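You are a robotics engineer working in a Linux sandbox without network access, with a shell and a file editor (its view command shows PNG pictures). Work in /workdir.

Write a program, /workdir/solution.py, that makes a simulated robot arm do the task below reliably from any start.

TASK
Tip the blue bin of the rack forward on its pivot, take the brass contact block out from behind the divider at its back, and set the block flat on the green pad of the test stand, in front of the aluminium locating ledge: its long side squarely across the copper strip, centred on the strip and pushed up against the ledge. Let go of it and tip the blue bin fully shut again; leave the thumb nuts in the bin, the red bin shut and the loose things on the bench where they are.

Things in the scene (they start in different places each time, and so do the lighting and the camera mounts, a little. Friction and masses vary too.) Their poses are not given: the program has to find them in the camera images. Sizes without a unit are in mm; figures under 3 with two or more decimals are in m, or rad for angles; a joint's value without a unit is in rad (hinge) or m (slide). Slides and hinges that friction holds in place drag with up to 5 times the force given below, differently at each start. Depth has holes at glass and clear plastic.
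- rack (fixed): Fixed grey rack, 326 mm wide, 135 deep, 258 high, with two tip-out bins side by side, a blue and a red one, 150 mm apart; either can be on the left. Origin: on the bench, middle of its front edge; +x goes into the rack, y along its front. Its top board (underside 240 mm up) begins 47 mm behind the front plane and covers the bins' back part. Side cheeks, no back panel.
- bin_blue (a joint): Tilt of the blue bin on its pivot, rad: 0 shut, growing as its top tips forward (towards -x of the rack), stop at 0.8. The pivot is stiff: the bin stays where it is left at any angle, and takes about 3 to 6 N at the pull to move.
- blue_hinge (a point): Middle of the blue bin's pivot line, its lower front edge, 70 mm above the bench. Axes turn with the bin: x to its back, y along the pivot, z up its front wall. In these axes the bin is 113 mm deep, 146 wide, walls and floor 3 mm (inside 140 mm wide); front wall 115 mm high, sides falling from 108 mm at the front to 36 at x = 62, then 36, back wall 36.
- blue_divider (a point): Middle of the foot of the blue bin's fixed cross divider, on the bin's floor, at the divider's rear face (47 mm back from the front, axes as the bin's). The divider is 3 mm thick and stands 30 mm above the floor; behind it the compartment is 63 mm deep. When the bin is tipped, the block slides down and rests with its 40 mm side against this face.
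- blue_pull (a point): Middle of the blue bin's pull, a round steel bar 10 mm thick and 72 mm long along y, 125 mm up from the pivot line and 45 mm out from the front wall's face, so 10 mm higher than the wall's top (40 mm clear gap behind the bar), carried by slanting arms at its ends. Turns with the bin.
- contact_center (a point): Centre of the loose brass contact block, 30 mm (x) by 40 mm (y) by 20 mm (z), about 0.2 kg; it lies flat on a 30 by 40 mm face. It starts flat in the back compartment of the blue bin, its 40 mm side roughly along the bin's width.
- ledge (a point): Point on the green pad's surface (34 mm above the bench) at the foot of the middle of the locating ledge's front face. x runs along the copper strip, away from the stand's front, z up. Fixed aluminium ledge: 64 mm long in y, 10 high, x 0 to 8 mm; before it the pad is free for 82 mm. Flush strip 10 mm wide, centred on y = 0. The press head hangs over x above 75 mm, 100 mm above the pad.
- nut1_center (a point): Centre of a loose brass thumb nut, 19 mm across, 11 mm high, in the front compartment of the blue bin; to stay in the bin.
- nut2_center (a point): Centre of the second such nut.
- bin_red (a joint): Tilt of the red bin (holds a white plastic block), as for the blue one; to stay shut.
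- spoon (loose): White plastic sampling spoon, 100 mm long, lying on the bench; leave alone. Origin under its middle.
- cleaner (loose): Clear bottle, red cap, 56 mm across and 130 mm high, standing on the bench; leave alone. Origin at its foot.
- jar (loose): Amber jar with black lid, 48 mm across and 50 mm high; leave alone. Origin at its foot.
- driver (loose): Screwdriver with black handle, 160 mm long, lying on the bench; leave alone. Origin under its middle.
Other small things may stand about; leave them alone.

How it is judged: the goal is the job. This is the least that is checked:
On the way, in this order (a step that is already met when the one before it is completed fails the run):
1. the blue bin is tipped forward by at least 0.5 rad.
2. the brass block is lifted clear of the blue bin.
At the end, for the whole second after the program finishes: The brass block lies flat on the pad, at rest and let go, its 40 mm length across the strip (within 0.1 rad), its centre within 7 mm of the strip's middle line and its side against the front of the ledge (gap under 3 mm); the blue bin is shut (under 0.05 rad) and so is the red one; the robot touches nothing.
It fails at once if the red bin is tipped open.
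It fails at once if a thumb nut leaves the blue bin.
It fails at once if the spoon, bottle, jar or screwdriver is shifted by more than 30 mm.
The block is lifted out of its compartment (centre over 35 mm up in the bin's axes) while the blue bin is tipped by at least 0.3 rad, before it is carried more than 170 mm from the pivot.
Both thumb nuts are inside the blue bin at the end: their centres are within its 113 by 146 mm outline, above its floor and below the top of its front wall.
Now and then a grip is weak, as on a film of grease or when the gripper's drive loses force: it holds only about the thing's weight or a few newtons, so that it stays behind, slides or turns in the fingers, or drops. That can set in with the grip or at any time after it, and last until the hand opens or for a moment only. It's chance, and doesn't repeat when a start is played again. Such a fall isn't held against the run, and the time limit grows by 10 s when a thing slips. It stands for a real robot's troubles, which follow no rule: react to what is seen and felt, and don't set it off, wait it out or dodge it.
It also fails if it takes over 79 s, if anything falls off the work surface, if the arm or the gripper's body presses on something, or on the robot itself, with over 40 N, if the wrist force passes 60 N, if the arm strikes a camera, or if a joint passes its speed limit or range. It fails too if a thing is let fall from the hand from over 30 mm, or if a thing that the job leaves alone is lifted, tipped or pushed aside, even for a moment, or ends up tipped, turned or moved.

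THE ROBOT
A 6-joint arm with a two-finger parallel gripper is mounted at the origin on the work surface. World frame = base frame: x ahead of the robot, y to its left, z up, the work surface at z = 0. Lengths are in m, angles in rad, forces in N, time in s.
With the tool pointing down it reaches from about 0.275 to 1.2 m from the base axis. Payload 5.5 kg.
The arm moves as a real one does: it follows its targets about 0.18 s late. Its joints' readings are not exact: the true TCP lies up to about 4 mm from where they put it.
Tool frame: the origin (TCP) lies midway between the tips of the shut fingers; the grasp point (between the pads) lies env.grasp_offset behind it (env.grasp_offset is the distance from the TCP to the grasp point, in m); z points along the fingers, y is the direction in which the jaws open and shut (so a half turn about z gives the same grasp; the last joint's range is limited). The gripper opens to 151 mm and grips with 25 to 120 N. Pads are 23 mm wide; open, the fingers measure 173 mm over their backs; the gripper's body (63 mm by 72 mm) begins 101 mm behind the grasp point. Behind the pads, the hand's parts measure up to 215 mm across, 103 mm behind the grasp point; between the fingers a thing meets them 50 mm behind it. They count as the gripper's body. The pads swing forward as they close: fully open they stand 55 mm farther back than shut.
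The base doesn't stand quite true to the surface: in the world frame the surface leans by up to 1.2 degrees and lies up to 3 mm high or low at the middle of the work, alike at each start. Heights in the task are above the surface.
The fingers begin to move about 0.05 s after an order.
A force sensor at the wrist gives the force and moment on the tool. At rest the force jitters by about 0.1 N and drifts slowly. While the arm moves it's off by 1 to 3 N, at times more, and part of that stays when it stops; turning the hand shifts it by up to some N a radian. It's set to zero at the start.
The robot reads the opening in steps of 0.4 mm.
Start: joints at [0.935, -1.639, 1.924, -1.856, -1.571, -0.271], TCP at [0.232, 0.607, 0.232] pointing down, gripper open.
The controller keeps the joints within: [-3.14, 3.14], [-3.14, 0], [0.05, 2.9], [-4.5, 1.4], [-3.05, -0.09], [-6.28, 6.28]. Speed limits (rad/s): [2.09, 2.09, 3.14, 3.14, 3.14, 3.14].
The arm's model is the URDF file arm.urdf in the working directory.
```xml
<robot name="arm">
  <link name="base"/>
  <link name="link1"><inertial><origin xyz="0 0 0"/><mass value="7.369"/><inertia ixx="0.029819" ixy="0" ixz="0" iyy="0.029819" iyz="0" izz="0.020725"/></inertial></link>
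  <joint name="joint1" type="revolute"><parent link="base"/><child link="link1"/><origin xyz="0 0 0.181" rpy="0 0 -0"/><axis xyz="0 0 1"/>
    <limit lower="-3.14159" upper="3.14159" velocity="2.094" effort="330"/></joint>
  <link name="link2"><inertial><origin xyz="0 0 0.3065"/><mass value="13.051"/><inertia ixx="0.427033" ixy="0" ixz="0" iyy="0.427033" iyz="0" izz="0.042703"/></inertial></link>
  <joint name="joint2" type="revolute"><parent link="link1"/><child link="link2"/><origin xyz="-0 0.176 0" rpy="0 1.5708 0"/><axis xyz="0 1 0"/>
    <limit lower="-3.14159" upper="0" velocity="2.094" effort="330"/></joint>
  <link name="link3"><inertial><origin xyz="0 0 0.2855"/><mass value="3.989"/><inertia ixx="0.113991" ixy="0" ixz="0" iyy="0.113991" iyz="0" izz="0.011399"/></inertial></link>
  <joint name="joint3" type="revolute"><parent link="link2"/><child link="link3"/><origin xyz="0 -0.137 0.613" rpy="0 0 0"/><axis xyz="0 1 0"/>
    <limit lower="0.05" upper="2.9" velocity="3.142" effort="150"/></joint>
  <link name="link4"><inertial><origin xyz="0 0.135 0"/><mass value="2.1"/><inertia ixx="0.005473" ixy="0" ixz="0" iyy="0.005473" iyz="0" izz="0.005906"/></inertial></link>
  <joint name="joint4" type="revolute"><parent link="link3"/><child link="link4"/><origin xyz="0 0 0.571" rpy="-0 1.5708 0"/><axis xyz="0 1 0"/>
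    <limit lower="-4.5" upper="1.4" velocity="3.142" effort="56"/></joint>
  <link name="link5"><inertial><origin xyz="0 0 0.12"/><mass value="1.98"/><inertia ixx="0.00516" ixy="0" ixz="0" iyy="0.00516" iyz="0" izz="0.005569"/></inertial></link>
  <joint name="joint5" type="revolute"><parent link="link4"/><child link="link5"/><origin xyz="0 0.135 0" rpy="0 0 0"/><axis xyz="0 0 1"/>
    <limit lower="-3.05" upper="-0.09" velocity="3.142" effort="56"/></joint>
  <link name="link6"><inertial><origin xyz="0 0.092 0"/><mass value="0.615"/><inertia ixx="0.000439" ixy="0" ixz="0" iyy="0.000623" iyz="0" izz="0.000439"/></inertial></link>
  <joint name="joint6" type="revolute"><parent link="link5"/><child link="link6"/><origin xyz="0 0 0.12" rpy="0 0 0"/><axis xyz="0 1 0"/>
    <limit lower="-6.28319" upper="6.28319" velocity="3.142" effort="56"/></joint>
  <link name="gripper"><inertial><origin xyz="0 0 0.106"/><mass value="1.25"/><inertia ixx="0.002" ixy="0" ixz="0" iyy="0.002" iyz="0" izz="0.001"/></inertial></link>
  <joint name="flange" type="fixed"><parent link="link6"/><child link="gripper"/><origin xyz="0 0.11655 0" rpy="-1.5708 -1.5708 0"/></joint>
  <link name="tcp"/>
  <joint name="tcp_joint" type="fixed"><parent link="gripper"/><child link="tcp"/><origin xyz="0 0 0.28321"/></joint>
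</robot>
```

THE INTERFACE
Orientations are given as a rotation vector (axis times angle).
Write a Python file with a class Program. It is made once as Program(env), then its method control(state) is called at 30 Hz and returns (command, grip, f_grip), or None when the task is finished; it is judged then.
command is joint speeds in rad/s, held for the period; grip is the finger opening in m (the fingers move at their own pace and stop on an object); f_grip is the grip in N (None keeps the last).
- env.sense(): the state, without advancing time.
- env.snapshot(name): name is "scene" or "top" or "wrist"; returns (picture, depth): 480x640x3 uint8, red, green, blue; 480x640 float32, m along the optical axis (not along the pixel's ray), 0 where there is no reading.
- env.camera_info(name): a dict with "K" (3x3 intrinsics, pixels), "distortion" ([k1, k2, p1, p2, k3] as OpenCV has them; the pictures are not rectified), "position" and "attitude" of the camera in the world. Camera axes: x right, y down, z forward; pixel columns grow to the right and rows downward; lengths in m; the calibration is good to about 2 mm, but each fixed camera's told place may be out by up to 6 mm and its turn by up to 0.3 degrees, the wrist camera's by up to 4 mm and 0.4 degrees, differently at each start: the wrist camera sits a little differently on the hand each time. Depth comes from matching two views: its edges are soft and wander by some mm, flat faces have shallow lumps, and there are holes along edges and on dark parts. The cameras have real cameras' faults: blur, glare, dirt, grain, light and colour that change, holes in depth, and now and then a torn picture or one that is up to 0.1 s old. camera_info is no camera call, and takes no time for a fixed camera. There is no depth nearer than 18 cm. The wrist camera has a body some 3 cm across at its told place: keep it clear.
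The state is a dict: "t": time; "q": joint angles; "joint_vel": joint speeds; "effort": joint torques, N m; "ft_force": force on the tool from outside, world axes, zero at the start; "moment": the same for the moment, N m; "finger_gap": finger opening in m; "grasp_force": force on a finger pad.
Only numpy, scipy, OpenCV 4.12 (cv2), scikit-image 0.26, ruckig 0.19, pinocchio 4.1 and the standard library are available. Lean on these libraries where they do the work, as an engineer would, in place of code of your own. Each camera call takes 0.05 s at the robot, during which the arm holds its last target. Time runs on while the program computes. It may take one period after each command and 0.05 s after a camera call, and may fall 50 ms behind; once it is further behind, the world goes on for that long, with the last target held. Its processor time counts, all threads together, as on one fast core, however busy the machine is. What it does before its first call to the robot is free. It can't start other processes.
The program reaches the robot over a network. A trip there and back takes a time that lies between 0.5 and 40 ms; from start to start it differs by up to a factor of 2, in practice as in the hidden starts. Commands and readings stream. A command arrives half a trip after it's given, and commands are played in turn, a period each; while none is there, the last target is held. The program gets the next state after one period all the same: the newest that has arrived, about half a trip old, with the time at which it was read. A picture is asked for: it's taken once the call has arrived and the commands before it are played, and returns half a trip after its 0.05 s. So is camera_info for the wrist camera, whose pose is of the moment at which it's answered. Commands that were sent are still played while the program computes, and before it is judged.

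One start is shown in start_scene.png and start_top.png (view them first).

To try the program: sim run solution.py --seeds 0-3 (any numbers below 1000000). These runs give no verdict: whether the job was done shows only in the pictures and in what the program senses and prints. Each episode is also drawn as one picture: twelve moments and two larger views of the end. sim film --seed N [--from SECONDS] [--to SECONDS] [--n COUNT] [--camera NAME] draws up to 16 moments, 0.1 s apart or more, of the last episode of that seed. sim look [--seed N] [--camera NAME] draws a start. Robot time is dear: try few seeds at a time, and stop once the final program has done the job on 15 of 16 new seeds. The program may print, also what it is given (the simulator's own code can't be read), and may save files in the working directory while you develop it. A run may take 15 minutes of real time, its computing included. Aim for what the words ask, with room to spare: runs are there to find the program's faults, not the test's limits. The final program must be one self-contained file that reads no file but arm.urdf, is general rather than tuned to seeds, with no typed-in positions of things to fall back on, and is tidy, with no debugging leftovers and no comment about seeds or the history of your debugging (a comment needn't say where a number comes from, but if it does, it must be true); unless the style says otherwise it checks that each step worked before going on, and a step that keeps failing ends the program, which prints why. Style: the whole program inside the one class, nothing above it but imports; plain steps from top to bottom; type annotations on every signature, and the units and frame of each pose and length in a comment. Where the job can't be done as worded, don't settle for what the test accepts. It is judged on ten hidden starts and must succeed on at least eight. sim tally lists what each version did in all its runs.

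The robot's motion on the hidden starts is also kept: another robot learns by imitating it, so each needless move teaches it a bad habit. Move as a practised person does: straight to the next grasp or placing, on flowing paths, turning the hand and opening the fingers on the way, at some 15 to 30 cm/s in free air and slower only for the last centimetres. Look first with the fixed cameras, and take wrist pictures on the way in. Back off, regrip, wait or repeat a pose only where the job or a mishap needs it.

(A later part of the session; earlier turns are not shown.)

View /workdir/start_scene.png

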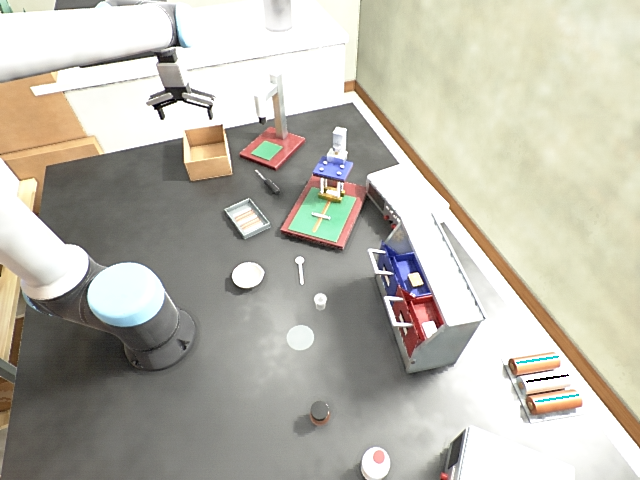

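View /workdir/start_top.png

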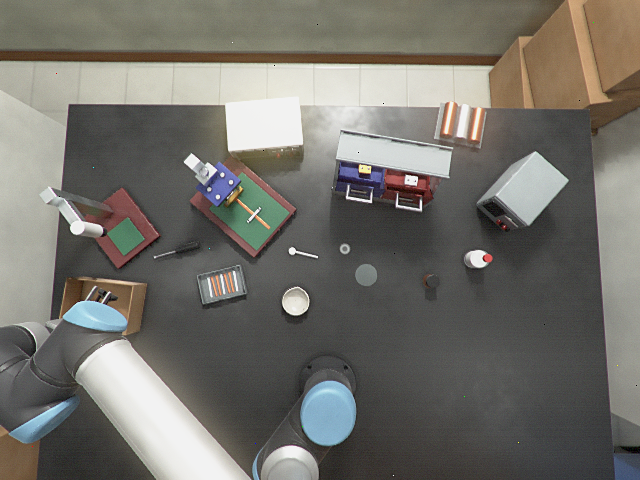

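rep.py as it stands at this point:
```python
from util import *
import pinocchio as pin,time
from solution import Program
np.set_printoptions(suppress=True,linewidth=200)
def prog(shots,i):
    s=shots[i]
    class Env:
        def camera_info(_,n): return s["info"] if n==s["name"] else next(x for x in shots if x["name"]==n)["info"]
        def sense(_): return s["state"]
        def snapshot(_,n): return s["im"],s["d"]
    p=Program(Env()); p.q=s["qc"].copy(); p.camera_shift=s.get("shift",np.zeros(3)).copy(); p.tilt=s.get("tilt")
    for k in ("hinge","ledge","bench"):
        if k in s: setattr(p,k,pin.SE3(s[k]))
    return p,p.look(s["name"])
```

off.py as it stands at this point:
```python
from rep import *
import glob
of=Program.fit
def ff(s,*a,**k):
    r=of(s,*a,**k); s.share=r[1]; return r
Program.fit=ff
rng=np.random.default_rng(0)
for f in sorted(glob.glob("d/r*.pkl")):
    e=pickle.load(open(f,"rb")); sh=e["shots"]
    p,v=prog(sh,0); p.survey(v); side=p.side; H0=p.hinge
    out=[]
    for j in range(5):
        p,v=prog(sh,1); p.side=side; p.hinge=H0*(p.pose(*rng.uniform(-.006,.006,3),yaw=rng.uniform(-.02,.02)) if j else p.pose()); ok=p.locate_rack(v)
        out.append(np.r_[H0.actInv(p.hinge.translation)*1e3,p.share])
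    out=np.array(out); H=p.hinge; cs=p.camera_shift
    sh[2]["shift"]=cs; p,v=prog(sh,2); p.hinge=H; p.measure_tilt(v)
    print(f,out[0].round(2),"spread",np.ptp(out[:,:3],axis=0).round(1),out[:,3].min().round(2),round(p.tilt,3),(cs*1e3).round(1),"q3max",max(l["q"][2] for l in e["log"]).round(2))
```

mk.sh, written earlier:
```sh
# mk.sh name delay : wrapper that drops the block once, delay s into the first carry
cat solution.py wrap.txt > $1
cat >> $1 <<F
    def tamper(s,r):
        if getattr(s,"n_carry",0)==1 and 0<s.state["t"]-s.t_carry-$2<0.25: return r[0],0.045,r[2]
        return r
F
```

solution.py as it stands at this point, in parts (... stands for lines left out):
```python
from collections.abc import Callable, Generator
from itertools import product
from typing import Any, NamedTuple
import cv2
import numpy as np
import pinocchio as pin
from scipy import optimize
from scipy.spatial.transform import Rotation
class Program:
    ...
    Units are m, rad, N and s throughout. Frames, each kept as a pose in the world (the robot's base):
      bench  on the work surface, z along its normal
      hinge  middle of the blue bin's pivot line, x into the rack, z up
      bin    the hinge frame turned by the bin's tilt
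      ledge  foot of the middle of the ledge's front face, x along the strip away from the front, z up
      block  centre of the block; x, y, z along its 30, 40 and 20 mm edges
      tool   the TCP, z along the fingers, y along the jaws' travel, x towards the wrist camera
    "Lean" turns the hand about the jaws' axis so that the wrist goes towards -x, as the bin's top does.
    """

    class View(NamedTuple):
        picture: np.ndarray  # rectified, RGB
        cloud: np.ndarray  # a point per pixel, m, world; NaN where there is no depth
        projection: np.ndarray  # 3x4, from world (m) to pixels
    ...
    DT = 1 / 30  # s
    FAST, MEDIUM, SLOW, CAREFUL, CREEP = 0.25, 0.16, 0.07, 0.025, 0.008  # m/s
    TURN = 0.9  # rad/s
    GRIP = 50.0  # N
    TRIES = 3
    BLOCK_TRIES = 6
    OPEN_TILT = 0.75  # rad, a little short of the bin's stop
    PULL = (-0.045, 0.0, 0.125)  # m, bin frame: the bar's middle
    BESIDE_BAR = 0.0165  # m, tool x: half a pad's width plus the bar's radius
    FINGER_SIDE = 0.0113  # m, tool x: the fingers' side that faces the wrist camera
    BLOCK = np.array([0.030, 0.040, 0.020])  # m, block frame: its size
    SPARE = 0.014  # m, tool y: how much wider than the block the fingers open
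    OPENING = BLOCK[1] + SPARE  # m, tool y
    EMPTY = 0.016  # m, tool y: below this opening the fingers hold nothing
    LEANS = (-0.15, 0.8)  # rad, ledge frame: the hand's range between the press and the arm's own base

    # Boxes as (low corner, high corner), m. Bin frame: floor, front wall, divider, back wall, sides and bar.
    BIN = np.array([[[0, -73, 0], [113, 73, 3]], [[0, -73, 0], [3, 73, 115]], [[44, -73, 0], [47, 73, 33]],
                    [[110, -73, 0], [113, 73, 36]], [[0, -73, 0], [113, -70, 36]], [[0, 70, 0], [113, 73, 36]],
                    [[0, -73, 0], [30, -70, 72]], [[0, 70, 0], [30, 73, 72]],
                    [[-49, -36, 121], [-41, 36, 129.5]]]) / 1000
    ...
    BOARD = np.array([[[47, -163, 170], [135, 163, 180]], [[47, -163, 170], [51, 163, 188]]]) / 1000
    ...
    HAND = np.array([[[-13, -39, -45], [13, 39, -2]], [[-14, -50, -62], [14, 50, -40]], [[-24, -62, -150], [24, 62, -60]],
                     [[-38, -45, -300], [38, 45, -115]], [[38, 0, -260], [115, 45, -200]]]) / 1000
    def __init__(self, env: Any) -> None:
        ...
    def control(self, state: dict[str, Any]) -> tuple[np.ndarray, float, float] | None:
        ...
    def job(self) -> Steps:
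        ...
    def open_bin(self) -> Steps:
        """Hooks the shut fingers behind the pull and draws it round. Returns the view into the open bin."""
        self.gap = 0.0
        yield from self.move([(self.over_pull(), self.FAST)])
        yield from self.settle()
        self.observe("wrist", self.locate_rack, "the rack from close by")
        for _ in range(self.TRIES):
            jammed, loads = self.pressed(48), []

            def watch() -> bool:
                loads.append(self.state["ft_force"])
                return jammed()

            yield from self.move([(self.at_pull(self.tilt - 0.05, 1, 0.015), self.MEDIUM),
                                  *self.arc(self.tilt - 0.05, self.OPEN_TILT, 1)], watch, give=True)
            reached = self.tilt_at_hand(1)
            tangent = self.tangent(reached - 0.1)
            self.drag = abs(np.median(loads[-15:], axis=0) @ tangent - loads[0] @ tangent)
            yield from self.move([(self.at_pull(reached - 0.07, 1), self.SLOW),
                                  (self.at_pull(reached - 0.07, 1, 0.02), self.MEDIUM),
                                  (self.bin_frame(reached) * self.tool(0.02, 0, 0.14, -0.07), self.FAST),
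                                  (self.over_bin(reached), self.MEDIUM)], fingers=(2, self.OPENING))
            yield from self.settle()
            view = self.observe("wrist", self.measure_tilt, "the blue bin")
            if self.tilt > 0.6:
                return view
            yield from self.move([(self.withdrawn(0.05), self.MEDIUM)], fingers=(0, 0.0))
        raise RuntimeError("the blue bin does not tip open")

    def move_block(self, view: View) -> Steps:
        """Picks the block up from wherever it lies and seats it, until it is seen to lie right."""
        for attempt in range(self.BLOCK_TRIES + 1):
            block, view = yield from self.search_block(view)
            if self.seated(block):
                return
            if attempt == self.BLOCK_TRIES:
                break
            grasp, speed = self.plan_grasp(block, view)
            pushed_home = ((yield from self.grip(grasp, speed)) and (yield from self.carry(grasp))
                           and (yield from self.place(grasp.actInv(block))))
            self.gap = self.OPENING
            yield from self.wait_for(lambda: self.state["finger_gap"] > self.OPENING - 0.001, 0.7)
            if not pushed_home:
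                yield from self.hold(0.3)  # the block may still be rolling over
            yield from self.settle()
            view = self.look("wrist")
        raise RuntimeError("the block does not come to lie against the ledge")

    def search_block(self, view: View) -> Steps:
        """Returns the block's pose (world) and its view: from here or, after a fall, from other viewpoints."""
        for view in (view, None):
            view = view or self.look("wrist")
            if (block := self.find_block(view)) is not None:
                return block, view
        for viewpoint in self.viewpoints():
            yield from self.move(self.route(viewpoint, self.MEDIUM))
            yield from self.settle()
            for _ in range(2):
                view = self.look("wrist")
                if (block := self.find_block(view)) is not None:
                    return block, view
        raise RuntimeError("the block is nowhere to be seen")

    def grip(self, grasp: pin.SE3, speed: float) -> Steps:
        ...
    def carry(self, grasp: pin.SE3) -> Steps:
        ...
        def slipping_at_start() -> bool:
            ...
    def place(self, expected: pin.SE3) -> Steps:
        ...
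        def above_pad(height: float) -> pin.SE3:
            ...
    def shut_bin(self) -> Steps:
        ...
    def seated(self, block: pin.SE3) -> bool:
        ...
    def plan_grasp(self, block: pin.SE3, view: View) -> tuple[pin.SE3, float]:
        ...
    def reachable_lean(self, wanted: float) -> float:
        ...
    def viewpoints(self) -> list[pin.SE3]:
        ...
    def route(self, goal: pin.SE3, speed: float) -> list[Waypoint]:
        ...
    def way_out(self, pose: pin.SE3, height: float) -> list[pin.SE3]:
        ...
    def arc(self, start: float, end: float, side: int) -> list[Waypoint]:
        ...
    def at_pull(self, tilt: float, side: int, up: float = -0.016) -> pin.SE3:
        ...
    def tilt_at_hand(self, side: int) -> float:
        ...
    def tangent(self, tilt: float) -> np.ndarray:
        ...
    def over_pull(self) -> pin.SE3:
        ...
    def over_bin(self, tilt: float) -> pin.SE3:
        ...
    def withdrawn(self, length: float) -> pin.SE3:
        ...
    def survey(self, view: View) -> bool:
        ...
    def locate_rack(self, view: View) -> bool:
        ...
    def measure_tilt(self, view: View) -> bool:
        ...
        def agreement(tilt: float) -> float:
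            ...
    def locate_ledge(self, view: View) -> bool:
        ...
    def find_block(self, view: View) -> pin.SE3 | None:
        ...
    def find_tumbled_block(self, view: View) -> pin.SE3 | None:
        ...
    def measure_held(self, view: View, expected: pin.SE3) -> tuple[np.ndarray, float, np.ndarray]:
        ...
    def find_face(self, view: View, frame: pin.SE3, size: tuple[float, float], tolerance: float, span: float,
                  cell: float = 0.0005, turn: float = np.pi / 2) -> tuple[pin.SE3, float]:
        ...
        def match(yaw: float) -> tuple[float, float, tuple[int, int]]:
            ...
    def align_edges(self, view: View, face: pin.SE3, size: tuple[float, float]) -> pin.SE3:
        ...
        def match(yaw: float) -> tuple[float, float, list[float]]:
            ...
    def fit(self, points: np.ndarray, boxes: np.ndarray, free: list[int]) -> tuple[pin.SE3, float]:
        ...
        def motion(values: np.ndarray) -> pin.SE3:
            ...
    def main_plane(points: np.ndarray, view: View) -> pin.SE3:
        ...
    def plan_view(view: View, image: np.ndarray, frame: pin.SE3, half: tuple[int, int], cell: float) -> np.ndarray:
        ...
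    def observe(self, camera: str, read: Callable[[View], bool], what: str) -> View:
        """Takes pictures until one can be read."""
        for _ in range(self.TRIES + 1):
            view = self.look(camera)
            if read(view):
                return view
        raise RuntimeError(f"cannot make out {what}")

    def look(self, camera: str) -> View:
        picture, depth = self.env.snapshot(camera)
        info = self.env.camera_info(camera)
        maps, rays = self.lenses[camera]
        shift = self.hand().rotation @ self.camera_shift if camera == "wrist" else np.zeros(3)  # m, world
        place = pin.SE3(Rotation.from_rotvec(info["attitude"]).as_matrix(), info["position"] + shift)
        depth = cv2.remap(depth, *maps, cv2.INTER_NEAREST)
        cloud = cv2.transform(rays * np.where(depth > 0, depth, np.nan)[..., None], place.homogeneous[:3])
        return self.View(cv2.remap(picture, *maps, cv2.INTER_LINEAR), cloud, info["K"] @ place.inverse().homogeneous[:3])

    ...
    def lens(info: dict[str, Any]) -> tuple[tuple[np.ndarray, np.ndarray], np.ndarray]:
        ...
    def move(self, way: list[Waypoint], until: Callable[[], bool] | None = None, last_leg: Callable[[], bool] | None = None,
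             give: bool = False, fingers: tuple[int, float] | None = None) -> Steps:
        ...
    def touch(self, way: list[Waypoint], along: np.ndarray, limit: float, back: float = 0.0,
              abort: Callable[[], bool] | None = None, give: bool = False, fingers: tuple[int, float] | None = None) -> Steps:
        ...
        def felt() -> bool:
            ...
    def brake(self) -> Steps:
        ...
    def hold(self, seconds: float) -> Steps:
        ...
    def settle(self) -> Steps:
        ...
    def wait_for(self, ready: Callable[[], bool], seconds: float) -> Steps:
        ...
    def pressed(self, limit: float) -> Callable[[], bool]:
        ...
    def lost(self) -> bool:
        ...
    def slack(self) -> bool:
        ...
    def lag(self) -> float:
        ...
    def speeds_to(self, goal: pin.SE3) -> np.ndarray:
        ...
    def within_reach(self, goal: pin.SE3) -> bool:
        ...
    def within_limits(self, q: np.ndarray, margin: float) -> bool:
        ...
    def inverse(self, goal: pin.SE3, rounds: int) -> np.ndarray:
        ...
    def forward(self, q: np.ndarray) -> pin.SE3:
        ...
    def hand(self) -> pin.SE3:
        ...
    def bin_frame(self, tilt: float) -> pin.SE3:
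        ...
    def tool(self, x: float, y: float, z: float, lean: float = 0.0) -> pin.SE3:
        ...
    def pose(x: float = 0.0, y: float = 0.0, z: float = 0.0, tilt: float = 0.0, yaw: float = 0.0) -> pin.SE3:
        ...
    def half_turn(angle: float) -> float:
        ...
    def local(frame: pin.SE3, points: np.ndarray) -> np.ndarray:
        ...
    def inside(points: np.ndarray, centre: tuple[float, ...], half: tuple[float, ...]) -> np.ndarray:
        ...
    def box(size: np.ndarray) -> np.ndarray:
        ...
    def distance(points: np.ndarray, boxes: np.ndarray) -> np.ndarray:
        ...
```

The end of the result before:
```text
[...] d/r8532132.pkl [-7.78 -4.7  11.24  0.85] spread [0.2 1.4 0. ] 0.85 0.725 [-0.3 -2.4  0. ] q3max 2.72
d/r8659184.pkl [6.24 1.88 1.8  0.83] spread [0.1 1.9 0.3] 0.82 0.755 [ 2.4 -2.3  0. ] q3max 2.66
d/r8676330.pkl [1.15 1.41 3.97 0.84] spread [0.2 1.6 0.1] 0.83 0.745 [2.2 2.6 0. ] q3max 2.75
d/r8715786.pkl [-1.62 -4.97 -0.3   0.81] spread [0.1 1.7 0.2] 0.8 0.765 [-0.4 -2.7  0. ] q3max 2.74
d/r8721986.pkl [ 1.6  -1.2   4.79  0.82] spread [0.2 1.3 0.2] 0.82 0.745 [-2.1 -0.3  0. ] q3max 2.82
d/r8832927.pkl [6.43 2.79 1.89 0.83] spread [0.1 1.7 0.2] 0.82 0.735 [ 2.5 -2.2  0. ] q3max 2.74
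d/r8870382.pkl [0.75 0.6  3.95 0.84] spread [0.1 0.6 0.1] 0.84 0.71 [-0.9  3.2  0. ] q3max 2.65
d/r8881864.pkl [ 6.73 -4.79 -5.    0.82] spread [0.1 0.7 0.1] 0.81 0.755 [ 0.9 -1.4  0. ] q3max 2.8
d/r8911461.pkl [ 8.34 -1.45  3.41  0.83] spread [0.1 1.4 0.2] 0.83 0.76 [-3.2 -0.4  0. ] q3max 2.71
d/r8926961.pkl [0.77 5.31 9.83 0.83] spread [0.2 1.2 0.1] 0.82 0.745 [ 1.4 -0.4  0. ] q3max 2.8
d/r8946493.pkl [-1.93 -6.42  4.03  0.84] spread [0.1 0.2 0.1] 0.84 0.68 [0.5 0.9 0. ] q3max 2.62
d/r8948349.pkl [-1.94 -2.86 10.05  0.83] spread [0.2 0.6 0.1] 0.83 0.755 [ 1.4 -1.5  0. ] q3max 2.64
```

```bash
cd /workdir; cat > off.py <<'E'
from rep import *
import glob
for f in sorted(glob.glob("d/r8*.pkl")):
    e=pickle.load(open(f,"rb")); H=e["hinge"]; l=max(e["log"],key=lambda l:l["q"][2])
    print(H[:2,3].round(3),np.hypot(*H[:2,3]).round(3),round(np.arctan2(H[1,0],H[0,0]),2),l["q"][2].round(2),(loc(fk(l["q"])[:3,3],H)*1e3).round())
p,v=prog(e["shots"],2)
for x,y,yaw in ((.6,0,-.1),(.585,-.02,-.3),(.58,-.15,-.1),(.565,-.2,-.3)):
    p.hinge=p.pose(x,y,.073,yaw=yaw)
    print(x,y,[p.inverse(T,40)[2].round(2) for T in (p.at_pull(.9,-1),p.hinge*p.tool(-.145,.07,.04,.5),p.at_pull(.75,1),p.over_bin(.76),p.bin_frame(.76)*p.tool(.062,0,.17),p.bin_frame(.76)*p.tool(.02,0,.14,-.07))])
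E
python3 off.py
```

```text
[ 0.651 -0.03 ] 0.652 -0.25 2.72 [-134.    2.   40.]
[ 0.618 -0.209] 0.652 -0.29 2.73 [-134.    2.   39.]
[ 0.603 -0.163] 0.625 -0.25 2.77 [-134.    2.   37.]
[ 0.635 -0.083] 0.64 -0.23 2.74 [-134.    2.   37.]
[ 0.619 -0.005] 0.619 -0.14 2.77 [-134.    2.   36.]
[ 0.648 -0.088] 0.654 -0.14 2.72 [-133.    2.   42.]
[ 0.621 -0.066] 0.624 -0.31 2.66 [-94.  -0.  59.]
[ 0.618 -0.247] 0.666 -0.28 2.75 [-190.  402.  -26.]
[ 0.616 -0.17 ] 0.639 -0.26 2.74 [-131.    5.   24.]
[ 0.582 -0.157] 0.603 -0.27 2.82 [-176.  383.  -24.]
[ 0.621 -0.066] 0.624 -0.31 2.74 [-129.    4.   28.]
[ 0.648 -0.027] 0.649 -0.3 2.65 [-125.    6.   40.]
[ 0.643 -0.079] 0.647 -0.12 2.8 [-173.  326.  -29.]
[ 0.651 -0.105] 0.659 -0.23 2.71 [-130.    4.   25.]
[ 0.6   -0.222] 0.64 -0.24 2.8 [-159.  389.  -24.]
[ 0.636 -0.014] 0.636 -0.3 2.62 [-94.  -0.  58.]
[ 0.633 -0.039] 0.634 -0.29 2.64 [-94.  -0.  59.]
0.6 0 [np.float64(2.8), np.float64(2.71), np.float64(2.71), np.float64(2.69), np.float64(2.66), np.float64(2.69)]
0.585 -0.02 [np.float64(2.8), np.float64(2.67), np.float64(2.71), np.float64(2.69), np.float64(2.65), np.float64(2.69)]
0.58 -0.15 [np.float64(2.76), np.float64(2.72), np.float64(2.68), np.float64(2.67), np.float64(2.61), np.float64(2.66)]
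0.565 -0.2 [np.float64(2.79), np.float64(2.72), np.float64(2.7), np.float64(2.69), np.float64(2.64), np.float64(2.68)]
```

```bash
cd /workdir; cat > off.py <<'E'
from rep import *
import glob
for f in sorted(glob.glob("d/r8*.pkl")):
    e=pickle.load(open(f,"rb")); sh=e["shots"]
    I=[i for i,s in enumerate(sh) if "ledge" in s and np.linalg.norm(loc(fk(s["qc"])[:3,3],e["ledge"])-[-.014,0,.005])<.008]
    if not I: continue
    p,v=prog(sh,I[-1]); L=p.ledge; B=p.find_block(v); ok=p.locate_ledge(v); D=L.actInv(p.ledge); b=p.ledge.actInv(B)
    print(ok,(D.translation*1e3).round(1),pin.log3(D.rotation)[2].round(3),(b.translation*1e3).round(1),pin.log3(b.rotation)[2].round(3),p.seated(B))
E
python3 off.py
```

```text
True [ 0.2 -0.2  0.1] -0.003 [-15.2  -0.8   9.7] 0.0 True
True [ 0.5 -0.5  0.4] 0.0 [-16.    1.3  10. ] -0.011 True
True [ 0.5 -0.2  0.2] -0.003 [-15.7   0.7  10. ] 0.011 True
True [-0.2 -0.3 -0. ] 0.0 [-15.    0.7   9.7] -0.003 True
True [0.5 0.3 0.3] -0.001 [-16.   -0.6  10. ] 0.015 True
True [-0.3 -0.2  0.3] 0.0 [-13.8   0.8   9.7] -0.005 True
True [ 0.  -0.  -0.1] 0.0 [-15.   -0.2   9.9] 0.013 True
True [ 0.3 -0.2 -0.2] -0.004 [-15.5   0.4   9.9] 0.004 True
True [ 0.3  0.2 -0.1] 0.004 [-15.5   0.1   9.4] -0.001 True
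True [ 0.3 -0.5  0.2] 0.003 [-15.5   0.5   9.8] -0.006 True
True [0.3 0.  0. ] 0.0 [-14.8   0.3   9.6] 0.006 True
True [ 0.3 -0.3  0.2] 0.0 [-15.5   1.    9.7] -0.005 True
True [0.5 0.2 0. ] 0.01 [-15.7   0.4   9.6] -0.003 True
```

```bash
cd /workdir; python3 - <<'E'
s=open("solution.py").read()
def R(a,b):
    global s
    assert s.count(a)==1,a
    s=s.replace(a,b)
R("LEANS = (-0.15, 0.8)","LEANS = (-0.15, 0.75)")
R("""            view = self.look("wrist")
        raise RuntimeError("the block does not""","""            view = self.look("wrist")
            if pushed_home:
                self.locate_ledge(view)  # so that block and ledge are compared within one picture
        raise RuntimeError("the block does not""")
R("""        for view in (view, None):
            view = view or self.look("wrist")
            if (block := self.find_block(view)) is not None:
                return block, view
        for viewpoint in self.viewpoints():
            yield from self.move(self.route(viewpoint, self.MEDIUM))
            yield from self.settle()
            for _ in range(2):
                view = self.look("wrist")
                if (block := self.find_block(view)) is not None:
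                    return block, view
        raise RuntimeError("the block is nowhere to be seen")
""","""        viewpoints = self.viewpoints()
        while True:
            if (block := self.find_block(view)) is None:
                view = self.look("wrist")  # the first picture may have been a bad one
                block = self.find_block(view)
            if block is not None:
                return block, view
            if not viewpoints:
                raise RuntimeError("the block is nowhere to be seen")
            yield from self.move(self.route(viewpoints.pop(0), self.MEDIUM))
            yield from self.settle()
            view = self.look("wrist")
""")
R("""    def look(self, camera: str) -> View:
""","""    def look(self, camera: str) -> View:
        \"\"\"Takes a picture; for the wrist camera the arm must be at rest.\"\"\"
""")
R("""            tangent = self.tangent(reached - 0.1)
            self.drag = abs(np.median(loads[-15:], axis=0) @ tangent - loads[0] @ tangent)
""","""            load = np.median(loads[-15:], axis=0) - loads[0]  # N, world: near the end of the pull
            self.drag = max(self.drag, abs(load @ self.tangent(reached - 0.1)))
""")
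R("""    "Lean" turns the hand""","""    Bare numbers given to pose(), tool() and inside() are m (and rad) in the frame that they are applied to.
    "Lean" turns the hand""")
open("solution.py","w").write(s)
E
awk 'length>130' solution.py; wc -l solution.py; cat solution.py wrap.txt > dev.py; sh mk.sh dropD.py 1.45; sim run dev.py --seeds 19-19; sim run dev.py --seeds 15-15; sim run dropD.py --seeds 18-18;  sim run dropD.py --seeds 20-20
```

```text
        plane = optimize.least_squares(lambda c: low[:, :2] @ c[:2] + c[2] - low[:, 2], np.zeros(3), loss="cauchy", f_scale=0.004).x
        top, score = self.find_face(view, self.ledge * self.pose(0.004, 0, np.median(pad[:, 2]) + 0.01), size, 0.005, 0.065, turn=0.2)
            for turned in (self.pose(), self.pose(tilt=np.pi / 2), pin.SE3(pin.rpy.rpyToMatrix(np.pi / 2, 0.0, 0.0), np.zeros(3))):
                edges = np.linalg.norm(np.gradient(cv2.GaussianBlur(strip.mean(axis)[:, None], (0, 0), 1.5)[:, 0], axis=0), axis=1)
        path = np.transpose([np.convolve(np.interp(clock, times, k), window / window.sum(), "valid") for k in np.transpose(knots)])
781 solution.py
seed 19: ran (22.89 s, 0.43 s of it while the program computed)
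  peaks (forces smoothed over 0.04 s; joint_speed as a share of its limit): {'wrist_N': 25.28, 'joint_speed': 0.37}
  printed:
    3.7 rack True 0.075 [-2.3 -6.3  3.9] [-0.     0.    -0.001] [0.1 1.  0. ]
    8.0 tilt True 0.73 drag 8.7
    8.0 block bin [61.9  4.2 12.2] [-0.     0.     0.001] [1.45]
    12.9 ledge True [ 0.5 -1.5  1.8] [-0.     0.     0.013] [1.63]
    12.9 held [-3.4  0.  -5.3] -0.004 [0.03 0.04 0.02]
    15.5 ledge True [ 0.2  0.  -0. ] [-0.  0.  0.] [1.31]
    15.5 block ledge [-15.5   0.5   9.6] [-0.     0.     0.007] [1.31]
    21.5 tilt True 0.005 drag 8.7
    Done: the block is against the ledge and the blue bin is shut.
    saved 9112133
seed 19 drawn, picture: /workdir/pics/film_40_19.png
1 run
seed 15: ran (23.04 s, 0.41 s of it while the program computed)
  peaks (forces smoothed over 0.04 s; joint_speed as a share of its limit): {'wrist_N': 26.39, 'joint_speed': 0.37}
  printed:
    3.7 rack True 0.075 [0.9 0.8 4. ] [ 0.     0.    -0.001] [-0.7  3.1  0. ]
    8.1 tilt True 0.74 drag 9.6
    8.1 block bin [ 61.5 -12.2  12.5] [0.    0.    0.028] [1.51]
    12.9 ledge True [ 5.1 -3.8  2.4] [0.    0.    0.034] [1.64]
    12.9 held [-2.5  0.  -5.3] 0.014 [0.03 0.04 0.02]
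    15.5 ledge True [ 0.3 -0.3  0.3] [-0.    -0.     0.003] [1.38]
    15.5 block ledge [-15.2   0.5   9.9] [-0.    -0.     0.004] [1.31]
    21.7 tilt True 0.025 drag 9.6
    Done: the block is against the ledge and the blue bin is shut.
    saved 9137201
seed 15 drawn, picture: /workdir/pics/film_41_15.png
1 run
seed 18: ran (26.68 s, 0.46 s of it while the program computed)
  peaks (forces smoothed over 0.04 s; joint_speed as a share of its limit): {'wrist_N': 23.61, 'joint_speed': 0.39}
  printed:
    3.7 rack True 0.075 [-2.2 -3.3 10. ] [-0.    -0.     0.007] [ 1.  -1.4  0. ]
    8.0 tilt True 0.76 drag 8.4
    8.0 block bin [60.8 10.6 10.4] [-0.     0.     0.013] [1.4]
    10.8 CARRY False gap 0.0 f 0.0
    11.5 block bin [61.  10.5  9.9] [-0.  0.  0.] [1.21]
    16.4 ledge True [3.5 0.7 8. ] [-0.     0.     0.027] [1.64]
    16.4 held [-2.7  0.  -5.1] 0.034 [0.03 0.04 0.02]
    19.1 ledge True [0.2 0.  0. ] [ 0.     0.    -0.006] [1.42]
    19.1 block ledge [-15.8   0.3   9.7] [0.    0.    0.003] [1.4]
    25.3 tilt True 0.005 drag 8.4
    Done: the block is against the ledge and the blue bin is shut.
    saved 9175621
seed 18 drawn, picture: /workdir/pics/film_42_18.png
1 run
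seed 20: ran (56.33 s, 2.75 s of it while the program computed)
  peaks (forces smoothed over 0.04 s; joint_speed as a share of its limit): {'wrist_N': 24.06, 'joint_speed': 0.71}
  printed:
    3.8 rack True 0.075 [0.5 4.7 1.4] [-0.    -0.     0.007] [-0.3 -0.3  0. ]
    8.2 tilt True 0.745 drag 7.3
    8.2 block bin [ 61.9 -11.9  12.7] [0.    0.    0.005] [1.52]
    11.9 CARRY False gap 0.0 f 0.0
    12.7 block ledge None [1.04, 0.97, 0.84, 1.06, 1.03, 1.12, 0.86, 1.07, 1.22]
    12.7 block ledge None [1.04, 0.99, 0.89, 0.78, 0.87, 0.95, 0.87, 1.04, 1.07]
    14.8 block ledge None [1.07, 0.98, 0.84, 0.9, 0.83, 0.78, 0.95, 0.98, 1.16]
    14.8 block ledge None [1.07, 0.93, 0.88, 0.96, 0.84, 0.84, 0.87, 0.87, 0.93]
    17.0 block ledge None [0.94, 0.96, 0.9, 0.92, 0.87, 0.83, 1.19, 0.9, 0.99]
    17.0 block ledge None [0.94, 0.96, 0.91, 0.95, 0.93, 0.91, 0.93, 1.03, 0.97]
    20.1 block ledge None [0.42]
    20.1 block ledge None [0.41]
    21.8 block ledge None [0.47, 0.54, 0.74, 0.86]
    21.8 block ledge None [0.45, 0.58, 0.69, 0.74]
    25.2 block bin [-86.  -83.1  11.1] [-1.177 -2.08  -1.657] [0.04, 0.77, 1.11, 1.4]
    25.2 grasp [ 0.  -4.2  4.9] [ 0.554 -0.554  1.499] [ 0.43  0.58 -0.7 ]
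    37.3 ledge True [8.5 1.8 2. ] [-0.    -0.     0.027] [1.64]
    37.3 held [-3.8  0.  -5. ] -0.758 [0.04 0.03 0.02]
    39.3 block ledge [-35.8  -0.1   9.8] [-0.033 -0.004  1.614] [0.98, 1.4, 1.05, 1.16]
    39.3 grasp [ 0. -0. -2.] [-0.     3.142 -0.   ] [ 0.03 -0.02 -1.  ]
    46.3 ledge True [-0.  -0.   0.1] [0.    0.    0.009] [1.62]
    46.3 held [-2.5  0.  -1. ] 0.023 [0.03 0.04 0.02]
    48.8 ledge True [ 0.2 -0.2  0.2] [ 0.    0.   -0.01] [1.43]
    48.8 block ledge [-15.5  -0.3   9.8] [0.    0.    0.017] [1.39]
    54.9 tilt True 0.01 drag 7.3
    Done: the block is against the ledge and the blue bin is shut.
    saved 9237500
seed 20 drawn, picture: /workdir/pics/film_43_20.png
1 run
```

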